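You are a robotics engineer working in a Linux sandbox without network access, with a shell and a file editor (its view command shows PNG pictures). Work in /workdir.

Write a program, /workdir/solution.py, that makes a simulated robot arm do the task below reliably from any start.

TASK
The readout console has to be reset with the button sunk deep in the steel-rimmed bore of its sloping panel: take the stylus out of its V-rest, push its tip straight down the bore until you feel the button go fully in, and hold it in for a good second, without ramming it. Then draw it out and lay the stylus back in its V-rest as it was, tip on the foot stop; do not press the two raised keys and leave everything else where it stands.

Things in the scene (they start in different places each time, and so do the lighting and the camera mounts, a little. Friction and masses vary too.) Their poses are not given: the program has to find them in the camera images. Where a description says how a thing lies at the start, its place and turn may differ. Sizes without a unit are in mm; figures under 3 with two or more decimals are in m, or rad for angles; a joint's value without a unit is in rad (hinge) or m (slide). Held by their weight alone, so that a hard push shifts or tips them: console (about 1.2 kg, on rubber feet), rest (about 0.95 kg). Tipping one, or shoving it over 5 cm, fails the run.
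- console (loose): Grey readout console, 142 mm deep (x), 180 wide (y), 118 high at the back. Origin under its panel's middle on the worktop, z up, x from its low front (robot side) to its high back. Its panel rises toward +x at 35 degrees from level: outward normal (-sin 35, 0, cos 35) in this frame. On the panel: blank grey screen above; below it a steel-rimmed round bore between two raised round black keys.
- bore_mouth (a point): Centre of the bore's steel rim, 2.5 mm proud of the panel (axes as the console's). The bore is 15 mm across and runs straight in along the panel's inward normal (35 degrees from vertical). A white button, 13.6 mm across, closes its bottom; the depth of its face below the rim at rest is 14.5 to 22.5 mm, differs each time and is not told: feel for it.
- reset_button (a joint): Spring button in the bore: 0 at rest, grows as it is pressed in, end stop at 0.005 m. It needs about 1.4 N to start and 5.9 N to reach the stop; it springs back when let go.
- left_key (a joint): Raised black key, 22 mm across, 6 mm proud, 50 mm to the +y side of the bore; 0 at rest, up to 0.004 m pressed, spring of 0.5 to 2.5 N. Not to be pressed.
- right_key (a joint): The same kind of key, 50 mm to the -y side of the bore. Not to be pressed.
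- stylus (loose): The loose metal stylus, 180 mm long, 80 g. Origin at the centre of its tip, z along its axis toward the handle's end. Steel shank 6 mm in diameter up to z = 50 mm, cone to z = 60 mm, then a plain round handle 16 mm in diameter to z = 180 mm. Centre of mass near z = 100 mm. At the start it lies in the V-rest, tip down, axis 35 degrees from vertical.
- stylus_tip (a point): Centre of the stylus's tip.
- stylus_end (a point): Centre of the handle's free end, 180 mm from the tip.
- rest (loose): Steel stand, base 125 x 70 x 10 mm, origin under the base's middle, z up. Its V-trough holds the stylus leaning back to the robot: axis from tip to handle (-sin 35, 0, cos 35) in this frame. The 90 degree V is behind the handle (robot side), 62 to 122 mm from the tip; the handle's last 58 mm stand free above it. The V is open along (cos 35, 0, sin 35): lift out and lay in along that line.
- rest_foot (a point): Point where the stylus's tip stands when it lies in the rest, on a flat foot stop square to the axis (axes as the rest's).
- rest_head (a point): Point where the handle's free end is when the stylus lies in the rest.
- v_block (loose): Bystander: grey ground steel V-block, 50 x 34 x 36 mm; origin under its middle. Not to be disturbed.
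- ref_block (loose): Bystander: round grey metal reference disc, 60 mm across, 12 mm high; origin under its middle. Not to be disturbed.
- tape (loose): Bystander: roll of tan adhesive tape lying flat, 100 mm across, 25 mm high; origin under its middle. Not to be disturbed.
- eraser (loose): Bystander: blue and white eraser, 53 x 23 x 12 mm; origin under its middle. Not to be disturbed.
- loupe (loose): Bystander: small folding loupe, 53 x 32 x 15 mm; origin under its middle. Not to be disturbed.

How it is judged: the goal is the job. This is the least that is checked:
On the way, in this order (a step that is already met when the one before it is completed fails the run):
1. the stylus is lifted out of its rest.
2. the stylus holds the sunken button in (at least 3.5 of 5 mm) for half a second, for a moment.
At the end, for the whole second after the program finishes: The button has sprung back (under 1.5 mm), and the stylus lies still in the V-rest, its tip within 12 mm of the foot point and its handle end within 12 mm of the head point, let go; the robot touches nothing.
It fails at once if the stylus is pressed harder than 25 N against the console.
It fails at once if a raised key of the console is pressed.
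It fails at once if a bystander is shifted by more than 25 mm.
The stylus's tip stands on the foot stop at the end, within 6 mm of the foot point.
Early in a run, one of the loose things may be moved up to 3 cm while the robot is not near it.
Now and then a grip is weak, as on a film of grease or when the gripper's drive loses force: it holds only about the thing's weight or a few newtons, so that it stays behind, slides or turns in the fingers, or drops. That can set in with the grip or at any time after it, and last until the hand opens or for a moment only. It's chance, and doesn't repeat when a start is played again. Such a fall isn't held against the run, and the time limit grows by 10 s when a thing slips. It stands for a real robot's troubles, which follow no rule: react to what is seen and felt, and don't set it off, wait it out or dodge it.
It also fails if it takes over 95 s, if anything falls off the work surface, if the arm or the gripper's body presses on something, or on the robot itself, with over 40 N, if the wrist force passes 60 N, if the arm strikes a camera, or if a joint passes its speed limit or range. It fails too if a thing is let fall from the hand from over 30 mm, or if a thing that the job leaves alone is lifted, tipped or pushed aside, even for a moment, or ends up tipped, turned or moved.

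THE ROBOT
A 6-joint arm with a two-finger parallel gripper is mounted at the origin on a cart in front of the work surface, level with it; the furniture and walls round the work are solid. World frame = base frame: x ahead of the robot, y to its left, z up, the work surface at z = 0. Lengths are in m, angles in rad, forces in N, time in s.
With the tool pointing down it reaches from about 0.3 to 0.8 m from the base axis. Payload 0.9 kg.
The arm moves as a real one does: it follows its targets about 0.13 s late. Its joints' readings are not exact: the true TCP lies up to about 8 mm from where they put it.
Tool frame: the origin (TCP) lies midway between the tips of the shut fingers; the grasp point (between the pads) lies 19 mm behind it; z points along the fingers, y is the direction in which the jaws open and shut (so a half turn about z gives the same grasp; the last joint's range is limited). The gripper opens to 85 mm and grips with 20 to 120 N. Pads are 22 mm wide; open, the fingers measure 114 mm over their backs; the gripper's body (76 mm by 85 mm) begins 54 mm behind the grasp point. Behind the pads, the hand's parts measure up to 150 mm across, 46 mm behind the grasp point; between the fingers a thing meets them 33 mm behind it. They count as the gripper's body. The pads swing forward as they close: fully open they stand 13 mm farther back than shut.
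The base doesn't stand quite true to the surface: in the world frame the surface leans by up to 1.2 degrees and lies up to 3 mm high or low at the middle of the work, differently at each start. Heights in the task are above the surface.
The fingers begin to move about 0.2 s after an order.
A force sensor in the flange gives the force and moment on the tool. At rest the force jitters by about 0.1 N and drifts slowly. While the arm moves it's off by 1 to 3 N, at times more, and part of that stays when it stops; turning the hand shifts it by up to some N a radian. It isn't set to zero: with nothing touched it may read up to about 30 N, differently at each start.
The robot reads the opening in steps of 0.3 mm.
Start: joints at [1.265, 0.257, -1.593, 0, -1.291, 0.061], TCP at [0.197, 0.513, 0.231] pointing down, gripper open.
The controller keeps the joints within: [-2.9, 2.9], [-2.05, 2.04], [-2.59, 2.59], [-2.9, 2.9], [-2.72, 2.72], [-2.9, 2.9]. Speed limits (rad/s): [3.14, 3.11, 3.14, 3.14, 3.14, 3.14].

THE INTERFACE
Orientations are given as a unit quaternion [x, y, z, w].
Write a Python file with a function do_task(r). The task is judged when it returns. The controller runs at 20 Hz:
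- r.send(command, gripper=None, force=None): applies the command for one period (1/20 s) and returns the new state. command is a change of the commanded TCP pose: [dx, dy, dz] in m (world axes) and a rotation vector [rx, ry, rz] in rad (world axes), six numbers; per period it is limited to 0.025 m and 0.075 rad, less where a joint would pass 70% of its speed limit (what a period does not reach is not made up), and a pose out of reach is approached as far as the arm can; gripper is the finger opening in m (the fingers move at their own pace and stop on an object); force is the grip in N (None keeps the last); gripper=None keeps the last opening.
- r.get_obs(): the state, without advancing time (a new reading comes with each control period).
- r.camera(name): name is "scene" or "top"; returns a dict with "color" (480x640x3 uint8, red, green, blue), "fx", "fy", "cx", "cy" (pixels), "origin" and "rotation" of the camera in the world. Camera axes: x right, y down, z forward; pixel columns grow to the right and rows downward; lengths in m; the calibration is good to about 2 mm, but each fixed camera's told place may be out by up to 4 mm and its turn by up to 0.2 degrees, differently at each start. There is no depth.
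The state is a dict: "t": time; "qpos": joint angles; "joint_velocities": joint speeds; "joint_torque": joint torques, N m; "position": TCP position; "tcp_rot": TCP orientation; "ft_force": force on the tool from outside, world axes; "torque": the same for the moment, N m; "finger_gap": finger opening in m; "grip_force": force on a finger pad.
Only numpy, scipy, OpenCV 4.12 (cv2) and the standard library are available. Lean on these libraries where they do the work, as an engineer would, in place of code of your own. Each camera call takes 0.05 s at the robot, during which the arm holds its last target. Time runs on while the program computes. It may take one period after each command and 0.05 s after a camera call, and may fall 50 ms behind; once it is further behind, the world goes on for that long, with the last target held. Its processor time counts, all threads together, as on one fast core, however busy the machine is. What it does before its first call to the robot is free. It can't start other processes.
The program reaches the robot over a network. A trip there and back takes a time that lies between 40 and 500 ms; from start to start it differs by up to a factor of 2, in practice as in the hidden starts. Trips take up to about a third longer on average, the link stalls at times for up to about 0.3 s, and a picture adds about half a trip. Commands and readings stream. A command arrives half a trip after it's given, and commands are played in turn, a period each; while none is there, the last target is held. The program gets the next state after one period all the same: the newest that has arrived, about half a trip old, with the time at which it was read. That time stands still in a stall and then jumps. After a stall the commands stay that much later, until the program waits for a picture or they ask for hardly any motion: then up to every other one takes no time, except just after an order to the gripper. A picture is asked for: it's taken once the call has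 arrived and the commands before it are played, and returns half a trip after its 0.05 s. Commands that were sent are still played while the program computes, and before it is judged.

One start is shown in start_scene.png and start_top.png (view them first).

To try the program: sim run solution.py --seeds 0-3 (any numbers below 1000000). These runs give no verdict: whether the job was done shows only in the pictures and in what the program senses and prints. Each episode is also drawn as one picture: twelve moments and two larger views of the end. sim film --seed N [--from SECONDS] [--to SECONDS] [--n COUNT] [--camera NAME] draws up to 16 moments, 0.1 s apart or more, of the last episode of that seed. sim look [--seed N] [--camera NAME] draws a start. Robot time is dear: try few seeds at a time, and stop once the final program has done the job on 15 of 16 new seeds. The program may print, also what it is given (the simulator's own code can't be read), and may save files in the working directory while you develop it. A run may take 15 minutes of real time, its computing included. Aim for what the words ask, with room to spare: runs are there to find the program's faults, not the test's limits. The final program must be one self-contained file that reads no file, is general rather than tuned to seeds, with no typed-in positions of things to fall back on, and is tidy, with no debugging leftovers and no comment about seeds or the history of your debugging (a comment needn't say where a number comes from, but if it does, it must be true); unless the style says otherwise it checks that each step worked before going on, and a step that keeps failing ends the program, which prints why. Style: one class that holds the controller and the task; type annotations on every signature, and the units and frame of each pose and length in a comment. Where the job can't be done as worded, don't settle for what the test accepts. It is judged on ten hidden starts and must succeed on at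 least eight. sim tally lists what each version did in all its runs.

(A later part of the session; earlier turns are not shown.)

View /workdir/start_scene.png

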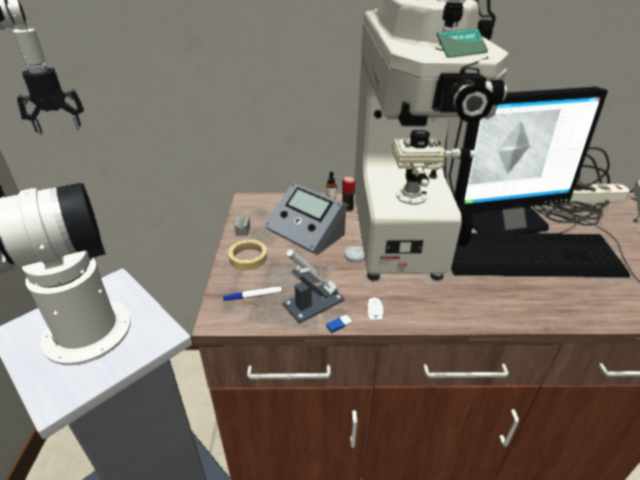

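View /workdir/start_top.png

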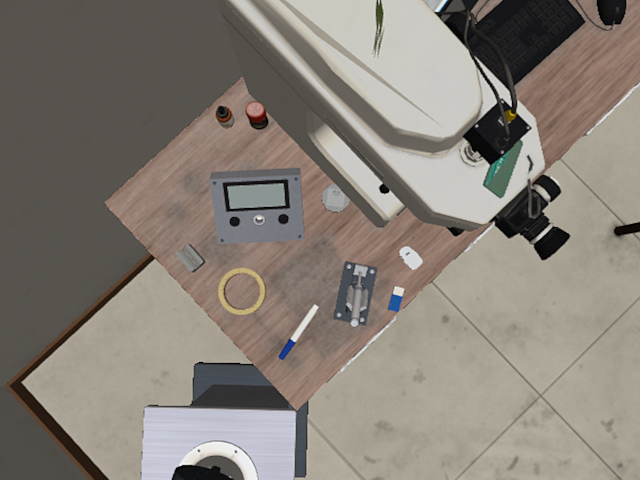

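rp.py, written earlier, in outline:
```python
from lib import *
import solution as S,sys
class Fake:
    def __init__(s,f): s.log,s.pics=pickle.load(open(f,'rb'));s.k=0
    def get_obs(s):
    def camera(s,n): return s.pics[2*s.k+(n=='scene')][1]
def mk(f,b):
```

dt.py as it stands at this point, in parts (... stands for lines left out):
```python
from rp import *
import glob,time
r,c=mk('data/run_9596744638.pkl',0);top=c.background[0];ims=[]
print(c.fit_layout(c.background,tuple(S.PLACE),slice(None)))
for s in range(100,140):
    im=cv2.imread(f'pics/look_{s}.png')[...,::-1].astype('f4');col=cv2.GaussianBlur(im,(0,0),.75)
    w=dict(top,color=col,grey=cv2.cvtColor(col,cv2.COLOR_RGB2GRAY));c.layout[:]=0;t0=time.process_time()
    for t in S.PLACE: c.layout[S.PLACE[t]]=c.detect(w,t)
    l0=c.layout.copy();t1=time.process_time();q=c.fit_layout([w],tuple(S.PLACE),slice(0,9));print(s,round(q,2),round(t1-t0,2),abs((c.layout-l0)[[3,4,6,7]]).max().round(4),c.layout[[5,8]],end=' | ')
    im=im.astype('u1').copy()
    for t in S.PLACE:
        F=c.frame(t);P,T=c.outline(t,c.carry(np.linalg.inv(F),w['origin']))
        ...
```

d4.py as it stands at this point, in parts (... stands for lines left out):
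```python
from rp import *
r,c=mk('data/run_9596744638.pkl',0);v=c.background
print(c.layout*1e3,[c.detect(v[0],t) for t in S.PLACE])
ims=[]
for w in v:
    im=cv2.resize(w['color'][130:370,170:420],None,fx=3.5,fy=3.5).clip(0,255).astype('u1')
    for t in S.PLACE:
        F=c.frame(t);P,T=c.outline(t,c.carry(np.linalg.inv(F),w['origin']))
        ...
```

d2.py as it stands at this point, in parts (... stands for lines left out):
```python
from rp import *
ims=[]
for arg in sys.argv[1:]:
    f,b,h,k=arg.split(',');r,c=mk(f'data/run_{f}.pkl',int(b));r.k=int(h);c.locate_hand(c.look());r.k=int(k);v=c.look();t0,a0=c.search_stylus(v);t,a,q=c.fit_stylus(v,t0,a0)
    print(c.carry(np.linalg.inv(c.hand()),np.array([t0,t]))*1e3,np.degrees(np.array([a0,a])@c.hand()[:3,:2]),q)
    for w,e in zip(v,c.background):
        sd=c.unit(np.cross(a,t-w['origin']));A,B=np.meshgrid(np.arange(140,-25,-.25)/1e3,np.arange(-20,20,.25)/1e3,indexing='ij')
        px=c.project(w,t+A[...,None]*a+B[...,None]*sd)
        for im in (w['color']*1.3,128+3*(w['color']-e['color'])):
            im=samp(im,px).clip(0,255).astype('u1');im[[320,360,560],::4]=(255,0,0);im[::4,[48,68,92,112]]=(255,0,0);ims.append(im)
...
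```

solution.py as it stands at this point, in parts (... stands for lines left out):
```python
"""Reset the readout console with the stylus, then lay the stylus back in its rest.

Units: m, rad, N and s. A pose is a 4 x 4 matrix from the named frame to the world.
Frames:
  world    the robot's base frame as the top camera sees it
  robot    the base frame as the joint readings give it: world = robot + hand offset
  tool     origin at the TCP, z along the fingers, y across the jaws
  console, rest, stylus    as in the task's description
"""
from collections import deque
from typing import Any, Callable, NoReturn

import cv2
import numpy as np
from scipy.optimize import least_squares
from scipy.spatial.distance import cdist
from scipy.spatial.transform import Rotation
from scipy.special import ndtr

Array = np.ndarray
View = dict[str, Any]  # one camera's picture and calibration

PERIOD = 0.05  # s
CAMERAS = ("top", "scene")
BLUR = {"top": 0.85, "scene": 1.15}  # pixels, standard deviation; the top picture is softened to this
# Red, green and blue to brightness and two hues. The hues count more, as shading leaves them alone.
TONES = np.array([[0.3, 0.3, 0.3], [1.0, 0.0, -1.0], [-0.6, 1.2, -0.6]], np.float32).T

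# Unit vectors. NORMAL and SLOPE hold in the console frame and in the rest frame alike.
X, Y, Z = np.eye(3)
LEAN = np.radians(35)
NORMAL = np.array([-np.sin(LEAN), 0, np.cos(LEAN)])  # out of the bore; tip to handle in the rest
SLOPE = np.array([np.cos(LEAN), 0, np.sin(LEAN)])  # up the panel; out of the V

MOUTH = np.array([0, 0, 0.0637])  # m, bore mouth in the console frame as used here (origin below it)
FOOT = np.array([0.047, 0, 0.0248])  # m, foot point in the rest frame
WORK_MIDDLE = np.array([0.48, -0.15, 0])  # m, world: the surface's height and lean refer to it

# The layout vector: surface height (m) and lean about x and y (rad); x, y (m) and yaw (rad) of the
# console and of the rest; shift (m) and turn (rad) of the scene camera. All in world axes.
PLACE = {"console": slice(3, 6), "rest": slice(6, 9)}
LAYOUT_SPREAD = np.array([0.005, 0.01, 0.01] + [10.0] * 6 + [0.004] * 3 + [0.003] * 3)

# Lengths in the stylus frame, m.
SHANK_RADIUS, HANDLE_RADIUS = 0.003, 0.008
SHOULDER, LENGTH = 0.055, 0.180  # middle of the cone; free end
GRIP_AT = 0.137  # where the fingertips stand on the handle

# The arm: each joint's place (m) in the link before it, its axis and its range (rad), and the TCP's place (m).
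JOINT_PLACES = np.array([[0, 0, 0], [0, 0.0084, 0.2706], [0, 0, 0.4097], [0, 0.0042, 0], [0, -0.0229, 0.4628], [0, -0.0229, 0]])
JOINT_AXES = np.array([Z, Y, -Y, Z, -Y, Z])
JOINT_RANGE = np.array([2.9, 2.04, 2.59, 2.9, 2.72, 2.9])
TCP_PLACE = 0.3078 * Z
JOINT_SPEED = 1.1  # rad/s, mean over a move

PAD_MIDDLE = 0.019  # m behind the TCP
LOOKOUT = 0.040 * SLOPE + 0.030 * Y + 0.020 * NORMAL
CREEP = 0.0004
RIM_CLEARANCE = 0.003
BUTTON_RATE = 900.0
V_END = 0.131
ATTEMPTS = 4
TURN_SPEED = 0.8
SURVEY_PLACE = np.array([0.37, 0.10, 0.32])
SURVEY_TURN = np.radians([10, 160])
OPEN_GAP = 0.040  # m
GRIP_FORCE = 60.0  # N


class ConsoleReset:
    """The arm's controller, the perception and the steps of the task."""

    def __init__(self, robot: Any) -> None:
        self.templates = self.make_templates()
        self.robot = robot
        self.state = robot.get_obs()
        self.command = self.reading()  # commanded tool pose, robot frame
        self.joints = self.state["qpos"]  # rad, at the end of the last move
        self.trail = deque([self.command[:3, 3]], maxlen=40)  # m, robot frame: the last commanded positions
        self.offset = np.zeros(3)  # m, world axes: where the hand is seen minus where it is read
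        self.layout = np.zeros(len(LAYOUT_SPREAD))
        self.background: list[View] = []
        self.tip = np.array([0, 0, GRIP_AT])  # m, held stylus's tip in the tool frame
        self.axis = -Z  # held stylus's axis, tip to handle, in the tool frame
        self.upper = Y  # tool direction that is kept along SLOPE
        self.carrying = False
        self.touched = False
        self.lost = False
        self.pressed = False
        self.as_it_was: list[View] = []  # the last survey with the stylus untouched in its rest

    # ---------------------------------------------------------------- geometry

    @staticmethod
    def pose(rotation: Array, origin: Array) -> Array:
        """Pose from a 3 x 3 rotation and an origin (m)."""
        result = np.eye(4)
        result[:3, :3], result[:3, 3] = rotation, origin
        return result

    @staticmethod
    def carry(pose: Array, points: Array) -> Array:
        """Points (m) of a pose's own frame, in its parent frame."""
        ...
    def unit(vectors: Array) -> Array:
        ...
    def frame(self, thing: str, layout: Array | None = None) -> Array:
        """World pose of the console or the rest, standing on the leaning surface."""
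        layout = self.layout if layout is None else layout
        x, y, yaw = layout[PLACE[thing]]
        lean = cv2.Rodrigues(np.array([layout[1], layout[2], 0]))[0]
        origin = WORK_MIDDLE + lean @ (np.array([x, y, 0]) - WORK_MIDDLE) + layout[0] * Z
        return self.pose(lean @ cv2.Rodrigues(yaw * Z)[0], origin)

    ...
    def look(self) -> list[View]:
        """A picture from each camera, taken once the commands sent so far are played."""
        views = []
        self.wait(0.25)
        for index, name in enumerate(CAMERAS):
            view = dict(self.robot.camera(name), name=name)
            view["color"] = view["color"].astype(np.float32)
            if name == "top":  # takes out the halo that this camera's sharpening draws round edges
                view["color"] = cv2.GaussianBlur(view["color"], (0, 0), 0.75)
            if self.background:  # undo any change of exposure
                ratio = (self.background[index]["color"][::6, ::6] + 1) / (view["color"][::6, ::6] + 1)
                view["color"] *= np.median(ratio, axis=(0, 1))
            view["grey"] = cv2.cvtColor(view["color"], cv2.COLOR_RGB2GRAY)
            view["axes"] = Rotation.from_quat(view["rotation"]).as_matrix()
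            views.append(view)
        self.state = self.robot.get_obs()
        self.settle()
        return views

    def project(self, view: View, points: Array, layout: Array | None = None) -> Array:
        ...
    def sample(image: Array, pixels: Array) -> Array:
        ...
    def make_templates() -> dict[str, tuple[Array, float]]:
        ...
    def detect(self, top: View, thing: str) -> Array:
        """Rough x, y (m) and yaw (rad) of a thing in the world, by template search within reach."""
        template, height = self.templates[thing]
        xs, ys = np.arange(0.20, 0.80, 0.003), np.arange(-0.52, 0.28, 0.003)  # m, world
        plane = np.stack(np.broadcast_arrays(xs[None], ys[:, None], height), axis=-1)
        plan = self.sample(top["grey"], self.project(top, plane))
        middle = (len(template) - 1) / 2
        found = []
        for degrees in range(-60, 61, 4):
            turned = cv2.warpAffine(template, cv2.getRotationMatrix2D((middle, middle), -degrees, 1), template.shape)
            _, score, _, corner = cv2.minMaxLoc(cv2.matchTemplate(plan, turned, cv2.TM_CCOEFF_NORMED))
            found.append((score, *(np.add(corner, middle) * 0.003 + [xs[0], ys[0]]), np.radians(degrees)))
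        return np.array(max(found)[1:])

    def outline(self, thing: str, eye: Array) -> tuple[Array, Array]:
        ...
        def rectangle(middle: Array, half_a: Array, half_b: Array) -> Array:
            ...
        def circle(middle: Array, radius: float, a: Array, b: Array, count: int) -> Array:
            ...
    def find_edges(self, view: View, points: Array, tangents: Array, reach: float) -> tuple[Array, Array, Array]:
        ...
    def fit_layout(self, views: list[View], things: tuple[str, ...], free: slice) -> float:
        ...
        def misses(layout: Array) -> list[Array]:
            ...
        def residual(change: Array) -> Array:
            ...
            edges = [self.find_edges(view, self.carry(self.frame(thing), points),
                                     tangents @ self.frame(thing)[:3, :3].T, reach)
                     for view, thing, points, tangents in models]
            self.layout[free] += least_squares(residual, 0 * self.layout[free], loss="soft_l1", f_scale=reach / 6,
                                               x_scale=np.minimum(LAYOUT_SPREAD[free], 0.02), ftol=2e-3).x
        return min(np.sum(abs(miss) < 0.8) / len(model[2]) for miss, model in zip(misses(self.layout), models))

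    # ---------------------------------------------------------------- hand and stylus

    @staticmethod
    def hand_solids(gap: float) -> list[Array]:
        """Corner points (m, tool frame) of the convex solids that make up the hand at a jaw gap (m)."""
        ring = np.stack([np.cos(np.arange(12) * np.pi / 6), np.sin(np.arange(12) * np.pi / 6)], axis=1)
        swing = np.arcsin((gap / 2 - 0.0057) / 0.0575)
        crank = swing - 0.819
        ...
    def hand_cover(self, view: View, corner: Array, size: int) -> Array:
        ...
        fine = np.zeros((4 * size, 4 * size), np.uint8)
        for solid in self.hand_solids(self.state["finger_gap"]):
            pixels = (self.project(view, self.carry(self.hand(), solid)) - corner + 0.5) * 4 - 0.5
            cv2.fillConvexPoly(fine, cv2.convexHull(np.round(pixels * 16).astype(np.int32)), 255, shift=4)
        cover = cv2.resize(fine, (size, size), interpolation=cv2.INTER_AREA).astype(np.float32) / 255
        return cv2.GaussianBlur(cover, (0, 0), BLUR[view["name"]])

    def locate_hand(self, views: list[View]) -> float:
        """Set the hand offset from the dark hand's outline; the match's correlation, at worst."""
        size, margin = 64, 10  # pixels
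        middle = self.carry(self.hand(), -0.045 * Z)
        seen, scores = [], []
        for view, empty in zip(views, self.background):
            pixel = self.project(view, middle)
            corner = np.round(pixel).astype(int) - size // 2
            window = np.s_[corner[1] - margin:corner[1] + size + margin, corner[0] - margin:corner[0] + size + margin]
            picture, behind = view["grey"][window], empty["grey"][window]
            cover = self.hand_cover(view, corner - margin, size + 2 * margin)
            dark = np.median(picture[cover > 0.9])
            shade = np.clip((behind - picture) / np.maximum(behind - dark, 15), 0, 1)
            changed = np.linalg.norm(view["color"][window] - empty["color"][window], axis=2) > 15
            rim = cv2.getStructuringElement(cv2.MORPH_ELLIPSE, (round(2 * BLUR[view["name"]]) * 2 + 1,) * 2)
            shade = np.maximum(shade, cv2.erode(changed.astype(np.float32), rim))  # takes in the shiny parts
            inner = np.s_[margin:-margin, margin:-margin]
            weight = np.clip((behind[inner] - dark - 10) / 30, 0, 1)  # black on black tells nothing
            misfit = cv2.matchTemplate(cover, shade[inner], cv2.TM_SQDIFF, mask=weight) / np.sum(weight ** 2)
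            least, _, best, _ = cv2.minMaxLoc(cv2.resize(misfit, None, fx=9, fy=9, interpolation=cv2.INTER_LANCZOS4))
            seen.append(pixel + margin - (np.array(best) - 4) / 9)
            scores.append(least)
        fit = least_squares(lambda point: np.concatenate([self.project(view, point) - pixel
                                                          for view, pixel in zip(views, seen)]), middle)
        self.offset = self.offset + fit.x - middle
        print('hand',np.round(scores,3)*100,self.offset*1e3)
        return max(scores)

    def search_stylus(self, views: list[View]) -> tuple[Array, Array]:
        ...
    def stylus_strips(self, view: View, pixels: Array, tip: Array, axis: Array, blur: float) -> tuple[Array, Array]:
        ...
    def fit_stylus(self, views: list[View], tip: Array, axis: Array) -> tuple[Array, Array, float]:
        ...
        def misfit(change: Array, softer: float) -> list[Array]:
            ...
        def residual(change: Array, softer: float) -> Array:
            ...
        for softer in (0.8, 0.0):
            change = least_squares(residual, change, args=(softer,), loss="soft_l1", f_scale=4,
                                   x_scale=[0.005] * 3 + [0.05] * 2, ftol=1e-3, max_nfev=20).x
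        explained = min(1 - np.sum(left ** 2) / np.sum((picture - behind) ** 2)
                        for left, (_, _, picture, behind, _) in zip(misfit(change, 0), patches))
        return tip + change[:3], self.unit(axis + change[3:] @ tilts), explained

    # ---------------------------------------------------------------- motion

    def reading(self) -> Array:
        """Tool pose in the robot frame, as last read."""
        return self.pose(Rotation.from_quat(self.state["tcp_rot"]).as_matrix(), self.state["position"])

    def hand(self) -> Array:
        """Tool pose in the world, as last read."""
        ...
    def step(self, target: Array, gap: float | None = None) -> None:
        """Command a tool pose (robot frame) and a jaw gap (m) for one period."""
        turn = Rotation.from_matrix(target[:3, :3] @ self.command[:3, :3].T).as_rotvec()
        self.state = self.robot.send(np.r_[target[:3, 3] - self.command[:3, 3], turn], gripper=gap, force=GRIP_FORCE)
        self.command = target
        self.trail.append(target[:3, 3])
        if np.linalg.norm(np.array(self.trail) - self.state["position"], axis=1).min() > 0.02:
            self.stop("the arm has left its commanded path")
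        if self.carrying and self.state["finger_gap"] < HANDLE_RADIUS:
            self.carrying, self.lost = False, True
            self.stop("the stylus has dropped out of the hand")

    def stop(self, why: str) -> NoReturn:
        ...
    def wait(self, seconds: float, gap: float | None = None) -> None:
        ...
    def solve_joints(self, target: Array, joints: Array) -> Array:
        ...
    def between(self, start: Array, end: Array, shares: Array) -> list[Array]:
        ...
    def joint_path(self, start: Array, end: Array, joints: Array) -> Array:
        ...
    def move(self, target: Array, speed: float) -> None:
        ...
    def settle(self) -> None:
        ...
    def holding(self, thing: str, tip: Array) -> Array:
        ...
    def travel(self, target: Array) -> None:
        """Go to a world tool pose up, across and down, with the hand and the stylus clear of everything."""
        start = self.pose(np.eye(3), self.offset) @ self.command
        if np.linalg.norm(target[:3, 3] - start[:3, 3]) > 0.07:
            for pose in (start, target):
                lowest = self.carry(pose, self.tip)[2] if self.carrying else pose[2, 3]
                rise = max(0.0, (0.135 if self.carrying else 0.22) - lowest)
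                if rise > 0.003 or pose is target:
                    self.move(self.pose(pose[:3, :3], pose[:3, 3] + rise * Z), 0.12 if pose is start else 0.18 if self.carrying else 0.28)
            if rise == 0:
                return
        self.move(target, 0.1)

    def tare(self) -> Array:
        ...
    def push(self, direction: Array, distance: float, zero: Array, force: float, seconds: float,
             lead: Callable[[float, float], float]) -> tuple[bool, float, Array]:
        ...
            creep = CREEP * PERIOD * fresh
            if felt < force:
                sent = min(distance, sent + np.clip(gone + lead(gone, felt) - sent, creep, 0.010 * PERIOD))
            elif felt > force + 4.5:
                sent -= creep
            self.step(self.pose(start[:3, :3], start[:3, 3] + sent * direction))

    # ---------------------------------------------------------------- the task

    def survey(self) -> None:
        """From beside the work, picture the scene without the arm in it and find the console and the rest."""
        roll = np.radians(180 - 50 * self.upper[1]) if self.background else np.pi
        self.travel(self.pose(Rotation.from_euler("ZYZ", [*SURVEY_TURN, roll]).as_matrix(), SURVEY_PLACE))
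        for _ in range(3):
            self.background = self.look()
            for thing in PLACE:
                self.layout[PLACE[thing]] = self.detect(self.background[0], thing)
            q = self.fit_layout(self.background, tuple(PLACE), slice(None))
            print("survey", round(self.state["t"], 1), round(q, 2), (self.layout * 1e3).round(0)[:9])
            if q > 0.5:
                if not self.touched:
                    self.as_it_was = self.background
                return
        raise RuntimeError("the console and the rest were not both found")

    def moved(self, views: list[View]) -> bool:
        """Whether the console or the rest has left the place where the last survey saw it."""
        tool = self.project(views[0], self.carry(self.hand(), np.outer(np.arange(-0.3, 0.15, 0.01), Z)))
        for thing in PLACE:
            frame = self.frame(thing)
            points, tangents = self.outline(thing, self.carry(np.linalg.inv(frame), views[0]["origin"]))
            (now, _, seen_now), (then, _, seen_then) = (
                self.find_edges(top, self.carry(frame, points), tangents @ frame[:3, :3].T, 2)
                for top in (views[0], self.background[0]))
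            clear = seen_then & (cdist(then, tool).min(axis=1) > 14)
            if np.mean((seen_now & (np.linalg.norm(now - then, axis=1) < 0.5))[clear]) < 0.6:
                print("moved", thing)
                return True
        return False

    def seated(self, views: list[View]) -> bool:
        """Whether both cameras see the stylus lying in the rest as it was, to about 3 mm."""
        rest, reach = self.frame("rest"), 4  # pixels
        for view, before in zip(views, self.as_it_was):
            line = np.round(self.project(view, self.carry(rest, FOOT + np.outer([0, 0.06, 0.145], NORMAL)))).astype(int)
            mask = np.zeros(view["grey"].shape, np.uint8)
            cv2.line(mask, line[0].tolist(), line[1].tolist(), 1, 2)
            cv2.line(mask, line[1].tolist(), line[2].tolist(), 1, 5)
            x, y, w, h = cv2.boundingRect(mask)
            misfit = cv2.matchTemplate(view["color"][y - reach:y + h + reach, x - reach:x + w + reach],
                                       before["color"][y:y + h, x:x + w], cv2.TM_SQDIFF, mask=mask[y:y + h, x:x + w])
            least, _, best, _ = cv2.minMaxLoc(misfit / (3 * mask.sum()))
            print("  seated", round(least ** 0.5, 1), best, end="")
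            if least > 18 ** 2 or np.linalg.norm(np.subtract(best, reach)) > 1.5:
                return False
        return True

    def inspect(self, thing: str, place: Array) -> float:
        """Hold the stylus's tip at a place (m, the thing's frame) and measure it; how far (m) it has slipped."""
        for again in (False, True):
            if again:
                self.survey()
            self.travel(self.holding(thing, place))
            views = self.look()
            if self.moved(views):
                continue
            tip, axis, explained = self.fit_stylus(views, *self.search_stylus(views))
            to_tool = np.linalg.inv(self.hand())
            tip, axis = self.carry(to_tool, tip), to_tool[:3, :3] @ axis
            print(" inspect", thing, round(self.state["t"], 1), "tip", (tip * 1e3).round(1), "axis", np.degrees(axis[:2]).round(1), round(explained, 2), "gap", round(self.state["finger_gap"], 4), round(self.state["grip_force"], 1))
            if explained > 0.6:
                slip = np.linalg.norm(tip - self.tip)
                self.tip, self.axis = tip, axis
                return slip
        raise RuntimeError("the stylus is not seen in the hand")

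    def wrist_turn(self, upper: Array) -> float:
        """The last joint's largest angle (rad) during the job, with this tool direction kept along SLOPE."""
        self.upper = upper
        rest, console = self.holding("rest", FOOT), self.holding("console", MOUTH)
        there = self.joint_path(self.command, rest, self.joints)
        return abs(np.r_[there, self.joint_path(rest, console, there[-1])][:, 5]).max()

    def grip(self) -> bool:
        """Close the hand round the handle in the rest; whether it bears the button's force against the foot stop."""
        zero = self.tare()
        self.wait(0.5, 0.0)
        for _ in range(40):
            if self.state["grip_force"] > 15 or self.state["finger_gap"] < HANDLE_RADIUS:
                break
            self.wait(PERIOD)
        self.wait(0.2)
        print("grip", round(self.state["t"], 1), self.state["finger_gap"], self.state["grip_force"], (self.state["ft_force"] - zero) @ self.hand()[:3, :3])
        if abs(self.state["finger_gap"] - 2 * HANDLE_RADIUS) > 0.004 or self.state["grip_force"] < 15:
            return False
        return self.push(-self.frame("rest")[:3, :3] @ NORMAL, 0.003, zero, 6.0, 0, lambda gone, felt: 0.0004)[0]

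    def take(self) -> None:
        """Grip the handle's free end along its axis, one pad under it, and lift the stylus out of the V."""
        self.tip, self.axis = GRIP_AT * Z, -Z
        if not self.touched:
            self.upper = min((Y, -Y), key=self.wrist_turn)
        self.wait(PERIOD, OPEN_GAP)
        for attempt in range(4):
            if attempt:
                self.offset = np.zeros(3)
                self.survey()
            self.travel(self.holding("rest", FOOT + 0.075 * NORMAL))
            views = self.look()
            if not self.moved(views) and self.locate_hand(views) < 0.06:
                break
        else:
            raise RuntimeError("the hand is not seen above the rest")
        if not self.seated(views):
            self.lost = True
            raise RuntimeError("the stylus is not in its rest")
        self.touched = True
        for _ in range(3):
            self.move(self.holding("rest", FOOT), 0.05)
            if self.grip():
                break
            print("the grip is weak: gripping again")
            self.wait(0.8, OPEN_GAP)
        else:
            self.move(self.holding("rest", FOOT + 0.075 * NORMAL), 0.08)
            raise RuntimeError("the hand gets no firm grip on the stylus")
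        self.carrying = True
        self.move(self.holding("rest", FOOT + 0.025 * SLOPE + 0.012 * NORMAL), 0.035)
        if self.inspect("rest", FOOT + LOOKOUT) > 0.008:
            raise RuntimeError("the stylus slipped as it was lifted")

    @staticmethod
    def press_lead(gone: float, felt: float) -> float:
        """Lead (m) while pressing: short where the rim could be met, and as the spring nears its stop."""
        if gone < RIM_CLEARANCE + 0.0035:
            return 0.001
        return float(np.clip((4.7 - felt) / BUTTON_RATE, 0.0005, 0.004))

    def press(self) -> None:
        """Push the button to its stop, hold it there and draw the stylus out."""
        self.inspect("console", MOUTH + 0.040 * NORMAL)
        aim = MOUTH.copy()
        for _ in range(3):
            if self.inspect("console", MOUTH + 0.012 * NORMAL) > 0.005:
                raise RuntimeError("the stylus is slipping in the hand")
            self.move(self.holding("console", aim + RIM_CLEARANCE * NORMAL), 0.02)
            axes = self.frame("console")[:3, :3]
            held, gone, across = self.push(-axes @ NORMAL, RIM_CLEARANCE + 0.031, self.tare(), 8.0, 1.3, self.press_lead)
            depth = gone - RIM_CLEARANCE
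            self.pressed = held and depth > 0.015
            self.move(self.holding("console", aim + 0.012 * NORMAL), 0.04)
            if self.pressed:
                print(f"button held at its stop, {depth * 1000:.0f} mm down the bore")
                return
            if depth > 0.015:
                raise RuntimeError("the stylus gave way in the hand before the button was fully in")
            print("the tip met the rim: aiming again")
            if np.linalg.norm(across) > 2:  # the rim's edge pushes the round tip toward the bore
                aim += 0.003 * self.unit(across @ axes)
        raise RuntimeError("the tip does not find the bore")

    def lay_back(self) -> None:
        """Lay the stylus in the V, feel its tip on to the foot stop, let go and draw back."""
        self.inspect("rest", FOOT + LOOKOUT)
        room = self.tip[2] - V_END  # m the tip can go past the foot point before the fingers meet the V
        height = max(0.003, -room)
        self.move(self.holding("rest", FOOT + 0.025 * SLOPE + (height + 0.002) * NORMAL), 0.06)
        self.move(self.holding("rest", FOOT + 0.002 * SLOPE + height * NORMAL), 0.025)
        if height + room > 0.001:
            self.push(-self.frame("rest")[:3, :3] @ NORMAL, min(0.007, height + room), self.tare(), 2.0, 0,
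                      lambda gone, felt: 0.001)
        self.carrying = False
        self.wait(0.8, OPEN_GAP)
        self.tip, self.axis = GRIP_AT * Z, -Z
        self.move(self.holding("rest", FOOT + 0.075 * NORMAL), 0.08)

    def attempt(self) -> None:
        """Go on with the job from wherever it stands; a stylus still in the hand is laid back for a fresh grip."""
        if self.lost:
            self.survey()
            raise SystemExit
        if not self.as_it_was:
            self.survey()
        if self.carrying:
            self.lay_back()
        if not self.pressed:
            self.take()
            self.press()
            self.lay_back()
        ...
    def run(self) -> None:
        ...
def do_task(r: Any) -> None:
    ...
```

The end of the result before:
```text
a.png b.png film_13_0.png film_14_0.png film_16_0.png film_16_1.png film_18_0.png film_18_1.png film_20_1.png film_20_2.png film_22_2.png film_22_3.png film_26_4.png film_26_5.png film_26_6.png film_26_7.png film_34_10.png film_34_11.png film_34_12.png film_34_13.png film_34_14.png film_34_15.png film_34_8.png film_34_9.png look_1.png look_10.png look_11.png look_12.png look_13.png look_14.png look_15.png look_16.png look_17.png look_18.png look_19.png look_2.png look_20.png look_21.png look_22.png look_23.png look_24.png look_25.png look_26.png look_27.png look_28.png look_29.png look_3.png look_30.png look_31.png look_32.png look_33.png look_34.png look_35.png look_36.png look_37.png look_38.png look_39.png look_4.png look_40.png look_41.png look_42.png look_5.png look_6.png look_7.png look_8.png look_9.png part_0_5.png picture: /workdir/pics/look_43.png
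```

```bash
cd /workdir; sed -i 's/range(100,140)/range(3,43)/' dt.py; python3 dt.py
```

View /workdir/pics/a.png

```text
0.6632653061224489
3 0.97 0.17 0.002 [-0.5  -0.32] | 4 0.12 0.14 0.0051 [-1.11 -0.15] | 5 0.94 0.12 0.003 [-0.25 -0.67] | 6 0.96 0.12 0.004 [ 0.15 -0.33] | 7 0.99 0.12 0.0028 [-0.26 -0.4 ] | 8 0.93 0.15 0.0017 [-0.07 -0.4 ] | 9 0.97 0.11 0.0033 [-0.25 -0.43] | 10 0.95 0.12 0.0016 [-0.25 -0.09] | 11 0.21 0.14 0.0044 [-0.66 -0.26] | 12 0.94 0.16 0.0029 [-0.28 -0.3 ] | 13 0.94 0.17 0.0045 [-0.12 -0.37] | 14 0.96 0.14 0.0028 [ 0.06 -0.68] | 15 0.94 0.12 0.0041 [-0.02 -0.63] | 16 0.95 0.15 0.0015 [-0.36 -0.56] | 17 0.97 0.13 0.0026 [ 0.14 -0.45] | 18 0.92 0.11 0.0014 [ 0.05 -0.41] | 19 0.97 0.11 0.0036 [-0.17 -0.49] | 20 0.94 0.11 0.0046 [-0.12 -0.15] | 21 0.94 0.11 0.0017 [ 0.06 -0.53] | 22 0.93 0.18 0.002 [-0.42 -0.81] | 23 0.96 0.15 0.0022 [-0.13 -0.56] | 24 0.94 0.15 0.0033 [ 0.25 -0.26] | 25 0.97 0.17 0.0008 [-0.03 -0.32] | 26 0.98 0.16 0.0043 [ 0.19 -0.27] | 27 0.94 0.18 0.0031 [-0.19 -0.13] | 28 0.97 0.15 0.0025 [ 0.19 -0.18] | 29 0.97 0.14 0.0008 [ 0.04 -0.41] | 30 0.93 0.17 0.0034 [ 0.31 -0.09] | 31 0.95 0.17 0.0018 [ 0.06 -0.61] | 32 0.94 0.15 0.0034 [-0.31 -0.4 ] | 33 0.97 0.16 0.001 [-0.08 -0.16] | 34 0.94 0.14 0.0017 [ 0.14 -0.15] | 35 0.94 0.16 0.0031 [ 0.05 -0.11] | 36 0.96 0.17 0.0015 [ 0.16 -0.26] | 37 0.94 0.16 0.0038 [ 0.1  -0.21] | 38 0.2 0.11 0.0053 [-0.65 -0.19] | 39 0.96 0.11 0.0031 [-0.04 -0.48] | 40 0.96 0.12 0.0012 [ 0.12 -0.4 ] | 41 1.0 0.15 0.0023 [ 0.12 -0.69] | 42 0.97 0.14 0.0017 [ 0.03 -0.19] |
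```

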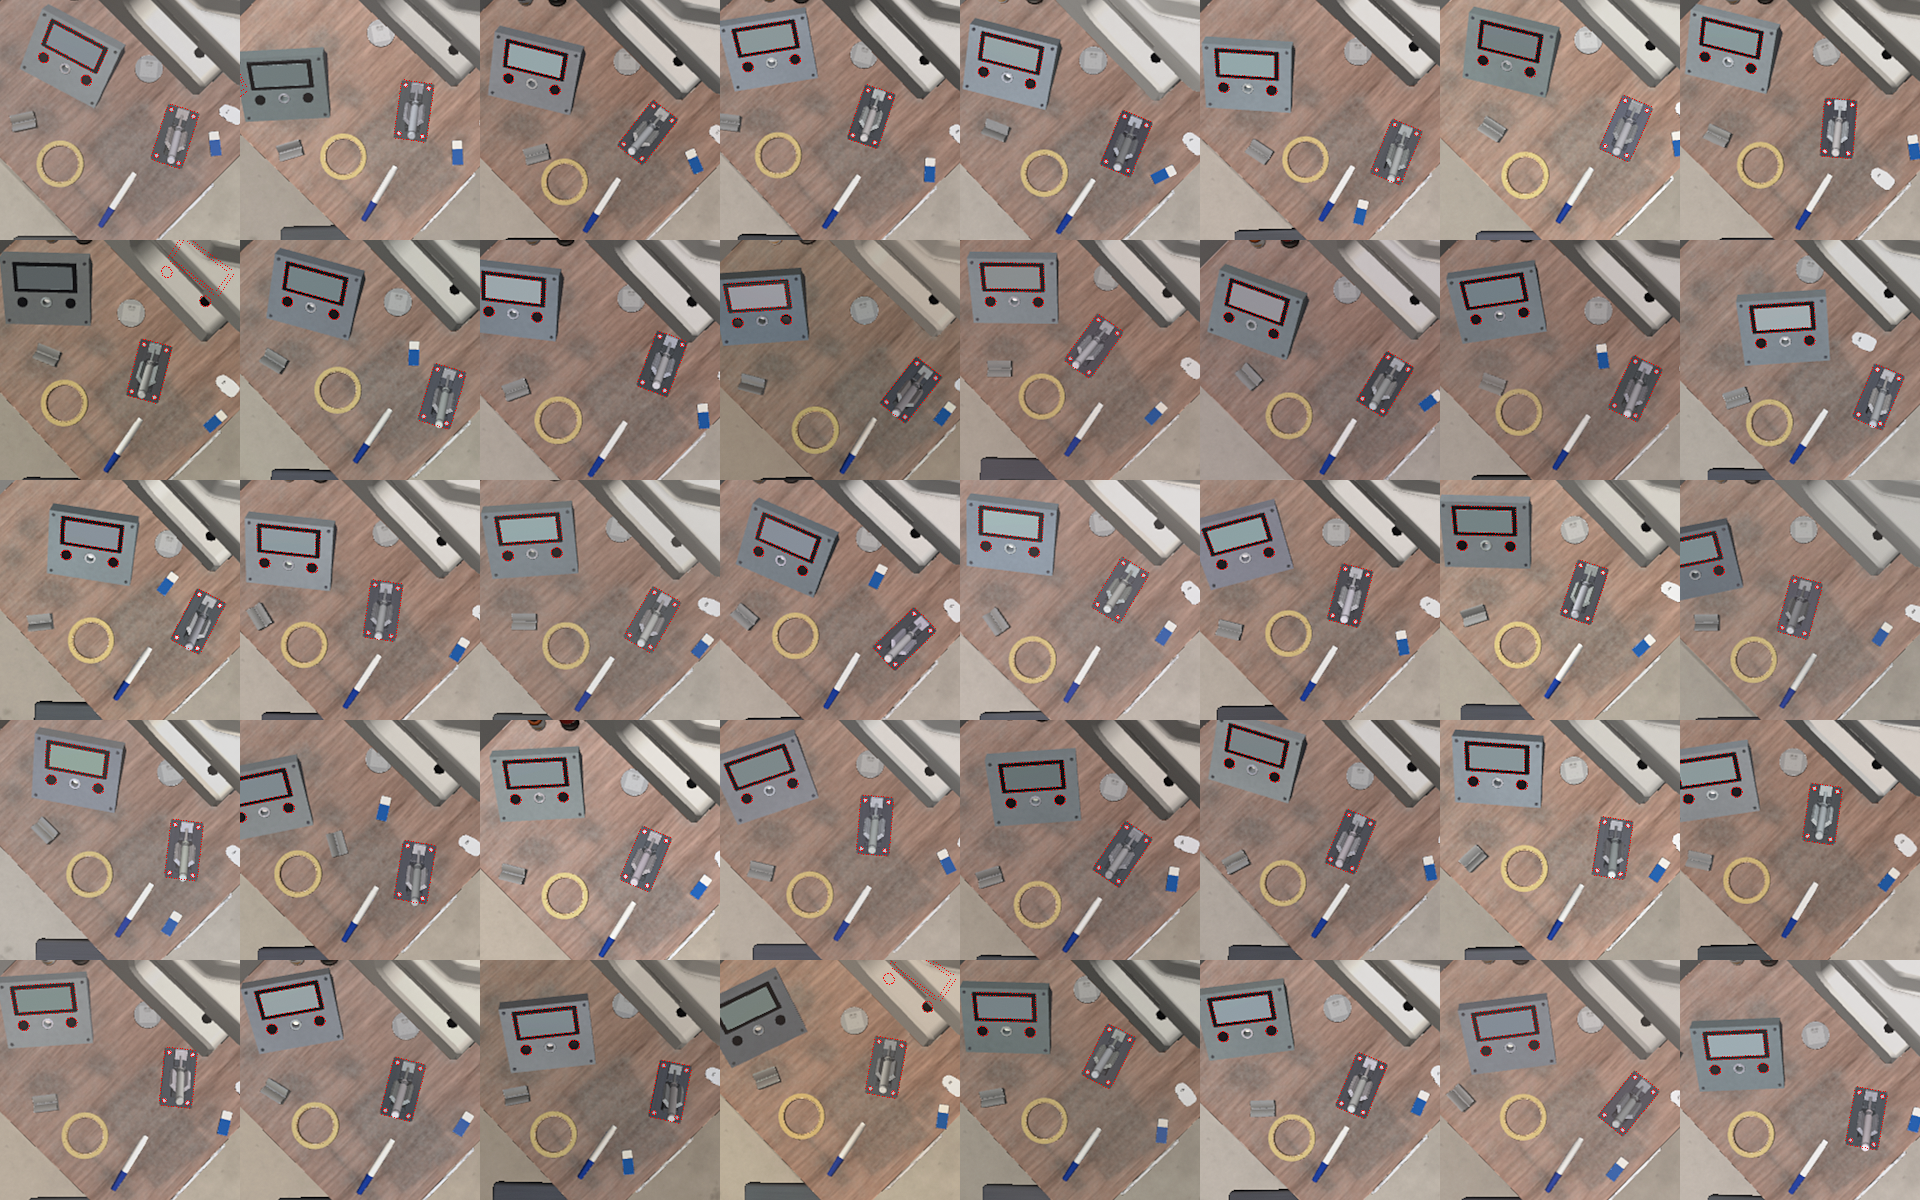

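```bash
cd /workdir; python3 - <<'E'
s=open('solution.py').read()
s=s.replace('''        middle = (len(template) - 1) / 2
''','''        if thing == "console":  # only what is much darker than the panel round it
            around = cv2.morphologyEx(plan, cv2.MORPH_CLOSE, np.ones((11, 11)))
            plan = np.clip((plan + 1) / (around + 1), 0.4, 0.9)
        middle = (len(template) - 1) / 2
''')
open('solution.py','w').write(s)
E
cat > dt2.py <<'E'
from rp import *
r,c=mk('data/run_9596744638.pkl',0);top=c.background[0]
mt=cv2.matchTemplate;maps=[]
def spy(*a,**k): m=mt(*a,**k);maps.append(m);return m
cv2.matchTemplate=spy
out=[]
for s in list(range(2,44))+[None]:
    w=top
    if s:
        im=cv2.imread(f'pics/look_{s}.png')[...,::-1].astype('f4');col=cv2.GaussianBlur(im,(0,0),.75);w=dict(top,color=col,grey=cv2.cvtColor(col,cv2.COLOR_RGB2GRAY))
    c.layout[:]=0;row=[]
    for t in S.PLACE:
        maps.clear();c.layout[S.PLACE[t]]=c.detect(w,t);M=np.max(maps,0);_,b,_,l=cv2.minMaxLoc(M);cv2.circle(M,l,3,0,-1);row+=[b,M.max()]
    out.append(row+[c.fit_layout([w],tuple(S.PLACE),slice(0,9))])
o=np.array(out);print(o.min(0),o.max(0),np.sort(o[:,0]/o[:,1])[:4],np.sort(o[:,2]/o[:,3])[:4],o[-1])
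E
python3 dt2.py
```

```text
[0.36 0.22 0.48 0.31 0.92] [0.54 0.3  0.64 0.43 1.  ] [1.4  1.49 1.49 1.5 ] [1.39 1.4  1.41 1.44] [0.39 0.26 0.51 0.34 0.94]
```

```bash
cd /workdir; cp solution.py bak2.py; python3 - <<'E'
import re
s=open('solution.py').read()
head='''"""Reset the readout console with the stylus, then lay the stylus back in its rest.

The cameras and the joint readings are each several millimetres out, so the hand and the held stylus are
measured in the same pictures as the things they have to meet. Contacts are found by feel.

Units: m, rad, N and s. A pose is a 4 x 4 matrix from a thing's own frame to the frame named with it.
Frames:
  world    the base frame as the top camera sees it
  robot    the base frame as the joint readings give it: world = robot + hand offset
  tool     origin at the TCP, z along the fingers, y across the jaws
  console  origin on the surface under the bore's mouth, axes as in the task
  rest     origin on the surface under the base's middle, axes as in the task
"""
from collections import deque
from typing import Any, Callable, NoReturn

import cv2
import numpy as np
from scipy.optimize import least_squares
from scipy.spatial.distance import cdist
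from scipy.spatial.transform import Rotation
from scipy.special import ndtr

Array = np.ndarray
View = dict[str, Any]  # one camera's picture and calibration

# Unit vectors. NORMAL and SLOPE hold in the console frame and in the rest frame alike.
X, Y, Z = np.eye(3)
LEAN = np.radians(35)
NORMAL = np.array([-np.sin(LEAN), 0, np.cos(LEAN)])  # out of the bore; tip to handle in the rest
SLOPE = np.array([np.cos(LEAN), 0, np.sin(LEAN)])  # up the panel; out of the V

# The things.
MOUTH = np.array([0, 0, 0.0637])  # m, console frame: the bore's mouth
FOOT = np.array([0.047, 0, 0.0248])  # m, rest frame: the foot point
SHANK_RADIUS, HANDLE_RADIUS = 0.003, 0.008  # m
SHOULDER, LENGTH = 0.055, 0.180  # m from the stylus's tip: the cone's middle, the handle's end
V_END = 0.131  # m from the foot point along NORMAL: the fingertips stay above this, clear of the V
BUTTON_RATE = 900.0  # N/m, the button's spring

# The layout vector, in world axes: the surface's height (m) and lean about x and y (rad); x, y (m) and
# yaw (rad) of the console and of the rest; the scene camera's shift (m) and turn (rad) from its told pose.
PLACE = {"console": slice(3, 6), "rest": slice(6, 9)}
LAYOUT_SPREAD = np.array([0.005, 0.01, 0.01] + [10.0] * 6 + [0.004] * 3 + [0.003] * 3)  # expected sizes
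SURFACE_PIVOT = np.array([0.48, -0.15, 0])  # m, world: the point that the height and the lean refer to

# The cameras.
BLUR = {"top": 0.85, "scene": 1.15}  # pixels, standard deviation
# Red, green and blue to brightness and two hues. The hues count more, as shading leaves them alone.
TONES = np.array([[0.3, 0.3, 0.3], [1.0, 0.0, -1.0], [-0.6, 1.2, -0.6]], np.float32).T

# The arm. Each place is in the frame of the link before it, m; all links point up at zero angles.
JOINT_PLACES = np.array([[0, 0, 0], [0, 0.0084, 0.2706], [0, 0, 0.4097],
                         [0, 0.0042, 0], [0, -0.0229, 0.4628], [0, -0.0229, 0]])
TCP_PLACE = 0.3078 * Z
JOINT_AXES = np.array([Z, Y, -Y, Z, -Y, Z])
JOINT_RANGE = np.array([2.9, 2.04, 2.59, 2.9, 2.72, 2.9])  # rad, either way
PAD_MIDDLE = 0.019  # m behind the TCP
PERIOD = 0.05  # s
JOINT_SPEED, TURN_SPEED = 1.1, 0.8  # rad/s of a joint and of the tool, mean over a move
CREEP = 0.0004  # m/s, the slowest advance when feeling forward

# The job.
SURVEY_PLACE = np.array([0.37, 0.10, 0.32])  # m, world: a TCP position that hides none of the work
SURVEY_TURN = np.radians([10, 160])  # the tool's heading and angle from upright there
GRIP_AT = 0.138  # m from the stylus's tip: where the fingertips stand on the handle
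ABOVE_HANDLE = FOOT + 0.075 * NORMAL  # m, rest frame: where a held tip would be while the open hand waits
LOOKOUT = FOOT + 0.038 * SLOPE + 0.030 * Y + 0.042 * NORMAL  # m, rest frame: the tip, in view beside the V
RIM_CLEARANCE = 0.004  # m above the mouth: from here on the tip feels its way
OPEN_GAP = 0.040  # m
GRIP_FORCE, FIRM_GRIP = 60.0, 15.0  # N, ordered and least accepted
PRESS_FORCE, PRESS_TIME = 8.0, 1.3  # N, more than the spring alone can give; s
ATTEMPTS = 4


class ConsoleReset:
    """The arm's controller, the perception and the steps of the task. A setback is a RuntimeError."""

    def __init__(self, robot: Any) -> None:
        self.templates = self.make_templates()
        self.robot = robot
        self.state = robot.get_obs()
        self.command = self.reading()  # commanded tool pose, robot frame
        self.joints = self.state["qpos"]  # rad, at the end of the last move
        self.trail = deque([self.command[:3, 3]], maxlen=40)  # m, robot frame: the last commanded positions
        self.offset = np.zeros(3)  # m, world axes: where the hand is seen minus where it is read
        self.layout = np.zeros(len(LAYOUT_SPREAD))
        self.background: list[View] = []  # the last survey
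        self.as_it_was: list[tuple[View, Array]] = []  # a survey of the untouched stylus, with its axis's pixels
        self.tip = GRIP_AT * Z  # m, tool frame: the held stylus's tip
        self.axis = -Z  # tool frame: the held stylus's axis, tip to handle
        self.upper = Y  # tool frame: the direction that is kept along SLOPE
        self.touched = False  # the hand has been at the stylus
        self.carrying = False
        self.pressed = False

'''
s=head+s[s.index('    # ---------------------------------------------------------------- geometry'):]
s=s.replace("WORK_MIDDLE","SURFACE_PIVOT").replace("enumerate(CAMERAS)","enumerate(BLUR)")
s=re.sub(r"        print\('hand'.*\n","",s)
s=re.sub(r' +print\("  push t.*\n',"",s)
s=s.replace("self.carrying, self.lost = False, True","self.carrying = False")
s=s[:s.index('    # ---------------------------------------------------------------- the task')]
s+='''    # ---------------------------------------------------------------- the task

    def survey(self) -> None:
        """From beside the work, picture the scene without the arm in it and find the console and the rest."""
        roll = np.radians(180 - 50 * self.upper[1]) if self.as_it_was else np.pi
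        self.travel(self.pose(Rotation.from_euler("ZYZ", [*SURVEY_TURN, roll]).as_matrix(), SURVEY_PLACE))
        self.background = self.look()
        for thing in PLACE:
            self.layout[PLACE[thing]] = self.detect(self.background[0], thing)
        if self.fit_layout(self.background, tuple(PLACE), slice(None)) < 0.45:
            self.background = []
            raise RuntimeError("the console and the rest are not both found")
        if not self.touched:
            self.as_it_was = [(view, self.seat_pixels(view)) for view in self.background]

    def look_from(self, thing: str, place: Array) -> list[View]:
        """Pictures with the (held) tip at a place (m, the thing's frame); surveys anew if a thing has been moved."""
        for _ in range(3):
            self.travel(self.holding(thing, place))
            views = self.look()
            if not self.moved(views[0]):
                self.fit_layout(views, (thing,), PLACE[thing])
                return views
            print("a thing has been moved: surveying again")
            self.survey()
        raise RuntimeError("the things do not stay in place")

    def inspect(self, thing: str, place: Array) -> float:
        """Hold the stylus's tip at a place (m, the thing's frame) and measure it; how far (m) it has slipped."""
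        for again in (False, True):
            if again:
                self.survey()
            views = self.look_from(thing, place)
            tip, axis, explained = self.fit_stylus(views, *self.search_stylus(views))
            if explained > 0.6:
                to_tool, before = np.linalg.inv(self.hand()), self.tip
                self.tip, self.axis = self.carry(to_tool, tip), to_tool[:3, :3] @ axis
                return float(np.linalg.norm(self.tip - before))
        raise RuntimeError("the stylus is not seen in the hand")

    def wrist_turn(self, upper: Array) -> float:
        """Keep this tool direction along SLOPE; the last joint's largest angle (rad) during the job."""
        self.upper = upper
        rest, console = self.holding("rest", FOOT), self.holding("console", MOUTH)
        there = self.joint_path(self.command, rest, self.joints)
        return abs(np.r_[there, self.joint_path(rest, console, there[-1])][:, 5]).max()

    def approach(self) -> None:
        """Bring the open hand above the handle's end and measure where it really is."""
        self.release()
        if not self.touched:
            self.upper = min((Y, -Y), key=self.wrist_turn)
        views = self.look_from("rest", ABOVE_HANDLE)
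        if not self.seated(views):
            raise RuntimeError("the stylus is not in its rest")
        if not self.locate_hand(views):
            self.background = []
            raise RuntimeError("the hand is not seen above the rest")

    def grip(self, proof: float) -> bool:
        """Close the hand on the handle in the rest; whether it can bear `proof` (N) against the foot stop."""
        zero = self.tare()
        self.wait(0.5, 0.0)
        for _ in range(40):
            if self.state["grip_force"] > FIRM_GRIP or self.state["finger_gap"] < HANDLE_RADIUS:
                break
            self.wait(PERIOD)
        self.wait(0.2)
        if abs(self.state["finger_gap"] - 2 * HANDLE_RADIUS) > 0.004 or self.state["grip_force"] < FIRM_GRIP:
            return False
        return self.push(-self.frame("rest")[:3, :3] @ NORMAL, 0.003, zero, proof, 0, lambda gone, felt: 0.0003)[0]

    def release(self) -> None:
        """Open the hand, and plan from here on for a stylus held as it should be."""
        self.carrying = False
        self.tip, self.axis = GRIP_AT * Z, -Z
        for _ in range(40):
            self.wait(PERIOD, OPEN_GAP)
            if self.state["finger_gap"] > OPEN_GAP - 0.003:
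                return
        raise RuntimeError("the hand does not open")

    def take(self) -> None:
        """Grip the handle's free end along its axis, one pad under it, and lift the stylus out of the V."""
        self.touched = True
        for proof in (4.5, 3.0, 3.0):
            self.move(self.holding("rest", FOOT), 0.05)
            if self.grip(proof):
                break
            print("the grip is weak: opening the hand")
            self.release()
        else:
            self.move(self.holding("rest", ABOVE_HANDLE), 0.08)
            raise RuntimeError("the hand gets no firm grip on the stylus")
        self.carrying = True
        self.move(self.holding("rest", FOOT + 0.022 * SLOPE + 0.015 * NORMAL), 0.035)
        if self.inspect("rest", LOOKOUT) > 0.008 or self.state["grip_force"] < FIRM_GRIP:
            raise RuntimeError("the grip gave way as the stylus was lifted")

    @staticmethod
    def press_lead(gone: float, felt: float) -> float:
        """Lead (m) after `gone` (m) at `felt` (N): short where the rim could be met and near the button's stop."""
        if gone < RIM_CLEARANCE + 0.002:
            return 0.001
        return float(np.clip((4.7 - felt) / BUTTON_RATE, 0.0005, 0.004))

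    def press(self) -> None:
        """Push the button to its stop, hold it there and draw the stylus out."""
        self.inspect("console", MOUTH + 0.040 * NORMAL)
        aim = MOUTH.copy()  # m, console frame
        for _ in range(3):
            reach = self.tip[2]
            if self.inspect("console", aim + 0.014 * NORMAL) > 0.008 or self.state["grip_force"] < FIRM_GRIP:
                raise RuntimeError("the grip is giving way above the bore")
            self.tip[2] = (self.tip[2] + reach) / 2  # grey on grey, the tip's end is the least sharp measure
            self.move(self.holding("console", aim + RIM_CLEARANCE * NORMAL), 0.02)
            axes = self.frame("console")[:3, :3]
            held, gone, across = self.push(-axes @ NORMAL, RIM_CLEARANCE + 0.031, self.tare(),
                                           PRESS_FORCE, PRESS_TIME, self.press_lead)
            inside = gone > RIM_CLEARANCE + 0.012
            self.pressed = held and inside
            self.move(self.holding("console", aim + 0.014 * NORMAL), 0.04)
            if self.pressed:
                print(f"the button was held at its stop, {(gone - RIM_CLEARANCE) * 1000:.0f} mm down the bore")
                return
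            if inside:
                raise RuntimeError("the button's stop was not felt")
            print("the tip met the rim: aiming again")
            if np.linalg.norm(across) > 2.5:  # the rim's edge pushes the round tip toward the bore
                aim += 0.003 * self.unit(across @ axes)
        raise RuntimeError("the tip does not find the bore")

    def lay_back(self) -> None:
        """Lay the stylus in the V, feel its tip on to the foot stop and let go."""
        self.inspect("rest", LOOKOUT)
        lowest = V_END - self.tip[2]  # m from the foot point along NORMAL, before the fingers would meet the V
        height = max(0.002, lowest)
        self.move(self.holding("rest", FOOT + 0.024 * SLOPE + (height + 0.014) * NORMAL), 0.07)
        self.move(self.holding("rest", FOOT + 0.002 * SLOPE + (height + 0.010) * NORMAL), 0.03)
        self.move(self.holding("rest", FOOT + 0.002 * SLOPE + height * NORMAL), 0.02)
        if lowest < 0:  # otherwise the stylus has been pushed up into the hand, and slides the last bit down the V
            self.push(-self.frame("rest")[:3, :3] @ NORMAL, min(0.006, height - lowest), self.tare(), 2.0, 0,
                      lambda gone, felt: 0.0005)
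        self.release()

    def attempt(self) -> None:
        """Go on with the job from wherever it stands; a stylus still in the hand is laid back for a fresh grip."""
        if not self.background:
            self.survey()
        if self.carrying:
            self.lay_back()
        elif not self.pressed:
            self.approach()
        if not self.pressed:
            self.take()
            self.press()
            self.lay_back()
        if not self.seated(self.look_from("rest", ABOVE_HANDLE)):
            raise RuntimeError("the stylus does not lie in the rest as it was")

    def run(self) -> None:
        """Do the job, taking it up again after each of a few setbacks."""
        for _ in range(ATTEMPTS):
            try:
                self.attempt()
            except RuntimeError as setback:
                print(f"setback at {self.state['t']:.0f} s: {setback}")
            else:
                print("done: the console is reset and the stylus is back in its rest")
                return
        print(f"giving up after {ATTEMPTS} setbacks")


def do_task(r: Any) -> None:
    ConsoleReset(r).run()
'''
s=s.replace('''    # ---------------------------------------------------------------- hand and stylus
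''','''    def moved(self, top: View) -> bool:
        """Whether the console or the rest has left the place where the last survey saw it."""
        tool = self.project(top, self.carry(self.hand(), np.outer(np.arange(-0.3, 0.15, 0.01), Z)))
        for thing in PLACE:
            frame = self.frame(thing)
            points, tangents = self.outline(thing, self.carry(np.linalg.inv(frame), top["origin"]))
            (now, _, seen_now), (then, _, seen_then) = (
                self.find_edges(view, self.carry(frame, points), tangents @ frame[:3, :3].T, 3)
                for view in (top, self.background[0]))
            clear = seen_then & (cdist(then, tool).min(axis=1) > 14)
            if np.sum(clear & seen_now & (np.linalg.norm(now - then, axis=1) < 1.5)) < 0.7 * np.sum(clear):
                return True
        return False

    # ---------------------------------------------------------------- hand and stylus
''')
s=s.replace('''    # ---------------------------------------------------------------- motion
''','''    def seat_pixels(self, view: View) -> Array:
        """Pixels of the tip, the cone and the upper handle of a stylus that lies in the rest."""
        return self.project(view, self.carry(self.frame("rest"), FOOT + np.outer([0, 0.06, 0.145], NORMAL)))

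    def seated(self, views: list[View]) -> bool:
        """Whether both cameras see the stylus lying in the rest as it was, to about 4 mm."""
        reach = 5  # pixels
        for view, (before, line) in zip(views, self.as_it_was):
            tip, cone, handle = np.round(line).astype(int).tolist()
            mask = cv2.line(cv2.line(np.zeros(view["grey"].shape, np.uint8), tip, cone, 1, 2), cone, handle, 1, 5)
            x, y, w, h = cv2.boundingRect(mask)
            misfit = cv2.matchTemplate(view["color"][y - reach:y + h + reach, x - reach:x + w + reach],
                                       before["color"][y:y + h, x:x + w], cv2.TM_SQDIFF, mask=mask[y:y + h, x:x + w])
            least, _, best, _ = cv2.minMaxLoc(misfit / (3 * mask.sum()))
            with_rest = np.mean(self.seat_pixels(view) - line, axis=0)
            if least > 16 ** 2 or np.linalg.norm(np.subtract(best, reach) - with_rest) > 1.8:
                return False
        return True

    # ---------------------------------------------------------------- motion
''')
s=s.replace('''    def locate_hand(self, views: list[View]) -> float:
        """Set the hand offset from the dark hand's outline; the match's correlation, at worst."""''','''    def locate_hand(self, views: list[View]) -> bool:
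        """Set the hand offset from the dark hand's outline; whether the outline matched in both pictures."""''')
s=s.replace("        seen, scores = [], []\n","        seen = []\n")
s=s.replace('''            seen.append(pixel + margin - (np.array(best) - 4) / 9)
            scores.append(least)
''','''            if least > 0.07:
                return False
            seen.append(pixel + margin - (np.array(best) - 4) / 9)
''').replace("        return max(scores)","        return True")
s=s.replace('''        if np.linalg.norm(target[:3, 3] - start[:3, 3]) > 0.07:
            for pose in (start, target):
                lowest = self.carry(pose, self.tip)[2] if self.carrying else pose[2, 3]
                rise = max(0.0, (0.135 if self.carrying else 0.22) - lowest)
                if rise > 0.003 or pose is target:
                    self.move(self.pose(pose[:3, :3], pose[:3, 3] + rise * Z), 0.12 if pose is start else 0.18 if self.carrying else 0.28)
            if rise == 0:
                return
        self.move(target, 0.1)
''','''        if np.linalg.norm((target - start)[:3, 3]) < 0.1:
            self.move(target, 0.08)
            return
        # m: the lowest point (tool frame) and the height (world) at which it passes the console or the stylus
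        lowest, clear = (self.tip, 0.135) if self.carrying else (np.zeros(3), 0.215)
        up, down = (max(0.0, clear - self.carry(pose, lowest)[2]) for pose in (start, target))
        if up > 0.003:
            self.move(self.pose(np.eye(3), up * Z) @ start, 0.12)
        self.move(self.pose(np.eye(3), down * Z) @ target, 0.18 if self.carrying else 0.28)
        if down > 0:
            self.move(target, 0.1)
''')
open('solution.py','w').write(s)
E
cat > spy.py <<'E'

def _wrap(name, fmt):
    f=getattr(ConsoleReset,name)
    def g(self,*a,**k):
        x=f(self,*a,**k); print('   %5.1f %s'%(self.state['t'],name), fmt(self,a,x)); return x
    setattr(ConsoleReset,name,g)
_wrap('survey',lambda s,a,x:(s.layout[:9]*1e3).round(0))
_wrap('locate_hand',lambda s,a,x:(x,s.offset*1e3))
_wrap('inspect',lambda s,a,x:'%s slip %.1f tip %s axis %s grip %.0f rest %s'%(a[0],x*1e3,(s.tip*1e3).round(1),np.degrees(s.axis[:2]).round(1),s.state['grip_force'],(s.layout[6:8]*1e3).round(1)))
_wrap('push',lambda s,a,x:'%s gone %.1f across %.1f force %.1f'%(x[0],x[1]*1e3,np.linalg.norm(x[2]),(a[2]-s.state['ft_force'])@a[0]))
_wrap('seated',lambda s,a,x:x)
E
cat > se.py <<'E'
from rp import *
# seated(): recorded final pictures must pass; pictures with the stylus away must not
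runs=[9101148436,9135520108,9132739523,9111547833,9357650228,9383042133,9379298990,9494492000,9515599517,9560042998,9563562295]
ml=cv2.minMaxLoc;L=[]
def spy(m): x=ml(m);L.append(round(max(x[0],0)**.5,1));return x
for f in runs:
    r,c=mk(f'data/run_{f}.pkl',2);c.as_it_was=[(w,c.seat_pixels(w)) for w in c.background];o=[]
    for k in (17,7) if f==9494492000 else (8,6):
        r.k=k;v=c.look();m=c.moved(v[0]);c.fit_layout(v,('rest',),S.PLACE['rest']);cv2.minMaxLoc=spy;L.clear();o+=[m,c.seated(v),list(L)];cv2.minMaxLoc=ml
    r,c=mk(f'data/run_{f}.pkl',0);r.k=1;print(o,'console moved:',c.moved(c.look()[0]))
E
python3 se.py
```

```text
[False, True, [7.7, 4.9], False, False, [47.8]] console moved: True
[False, True, [3.9, 5.5], False, False, [39.4]] console moved: True
[False, True, [3.6, 4.2], False, False, [35.8]] console moved: True
[False, True, [8.8, 4.4], False, False, [47.2]] console moved: True
[False, True, [6.7, 7.3], False, False, [43.8]] console moved: True
[False, True, [8.6, 6.1], False, False, [45.3]] console moved: True
[False, True, [6.5, 4.0], False, False, [32.5]] console moved: True
[True, True, [5.8, 3.6], False, False, [38.6]] console moved: True
[False, True, [6.1, 5.4], False, False, [49.7]] console moved: True
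[False, True, [6.0, 3.9], False, False, [38.5]] console moved: True
[False, True, [4.3, 5.9], False, False, [32.1]] console moved: True
```

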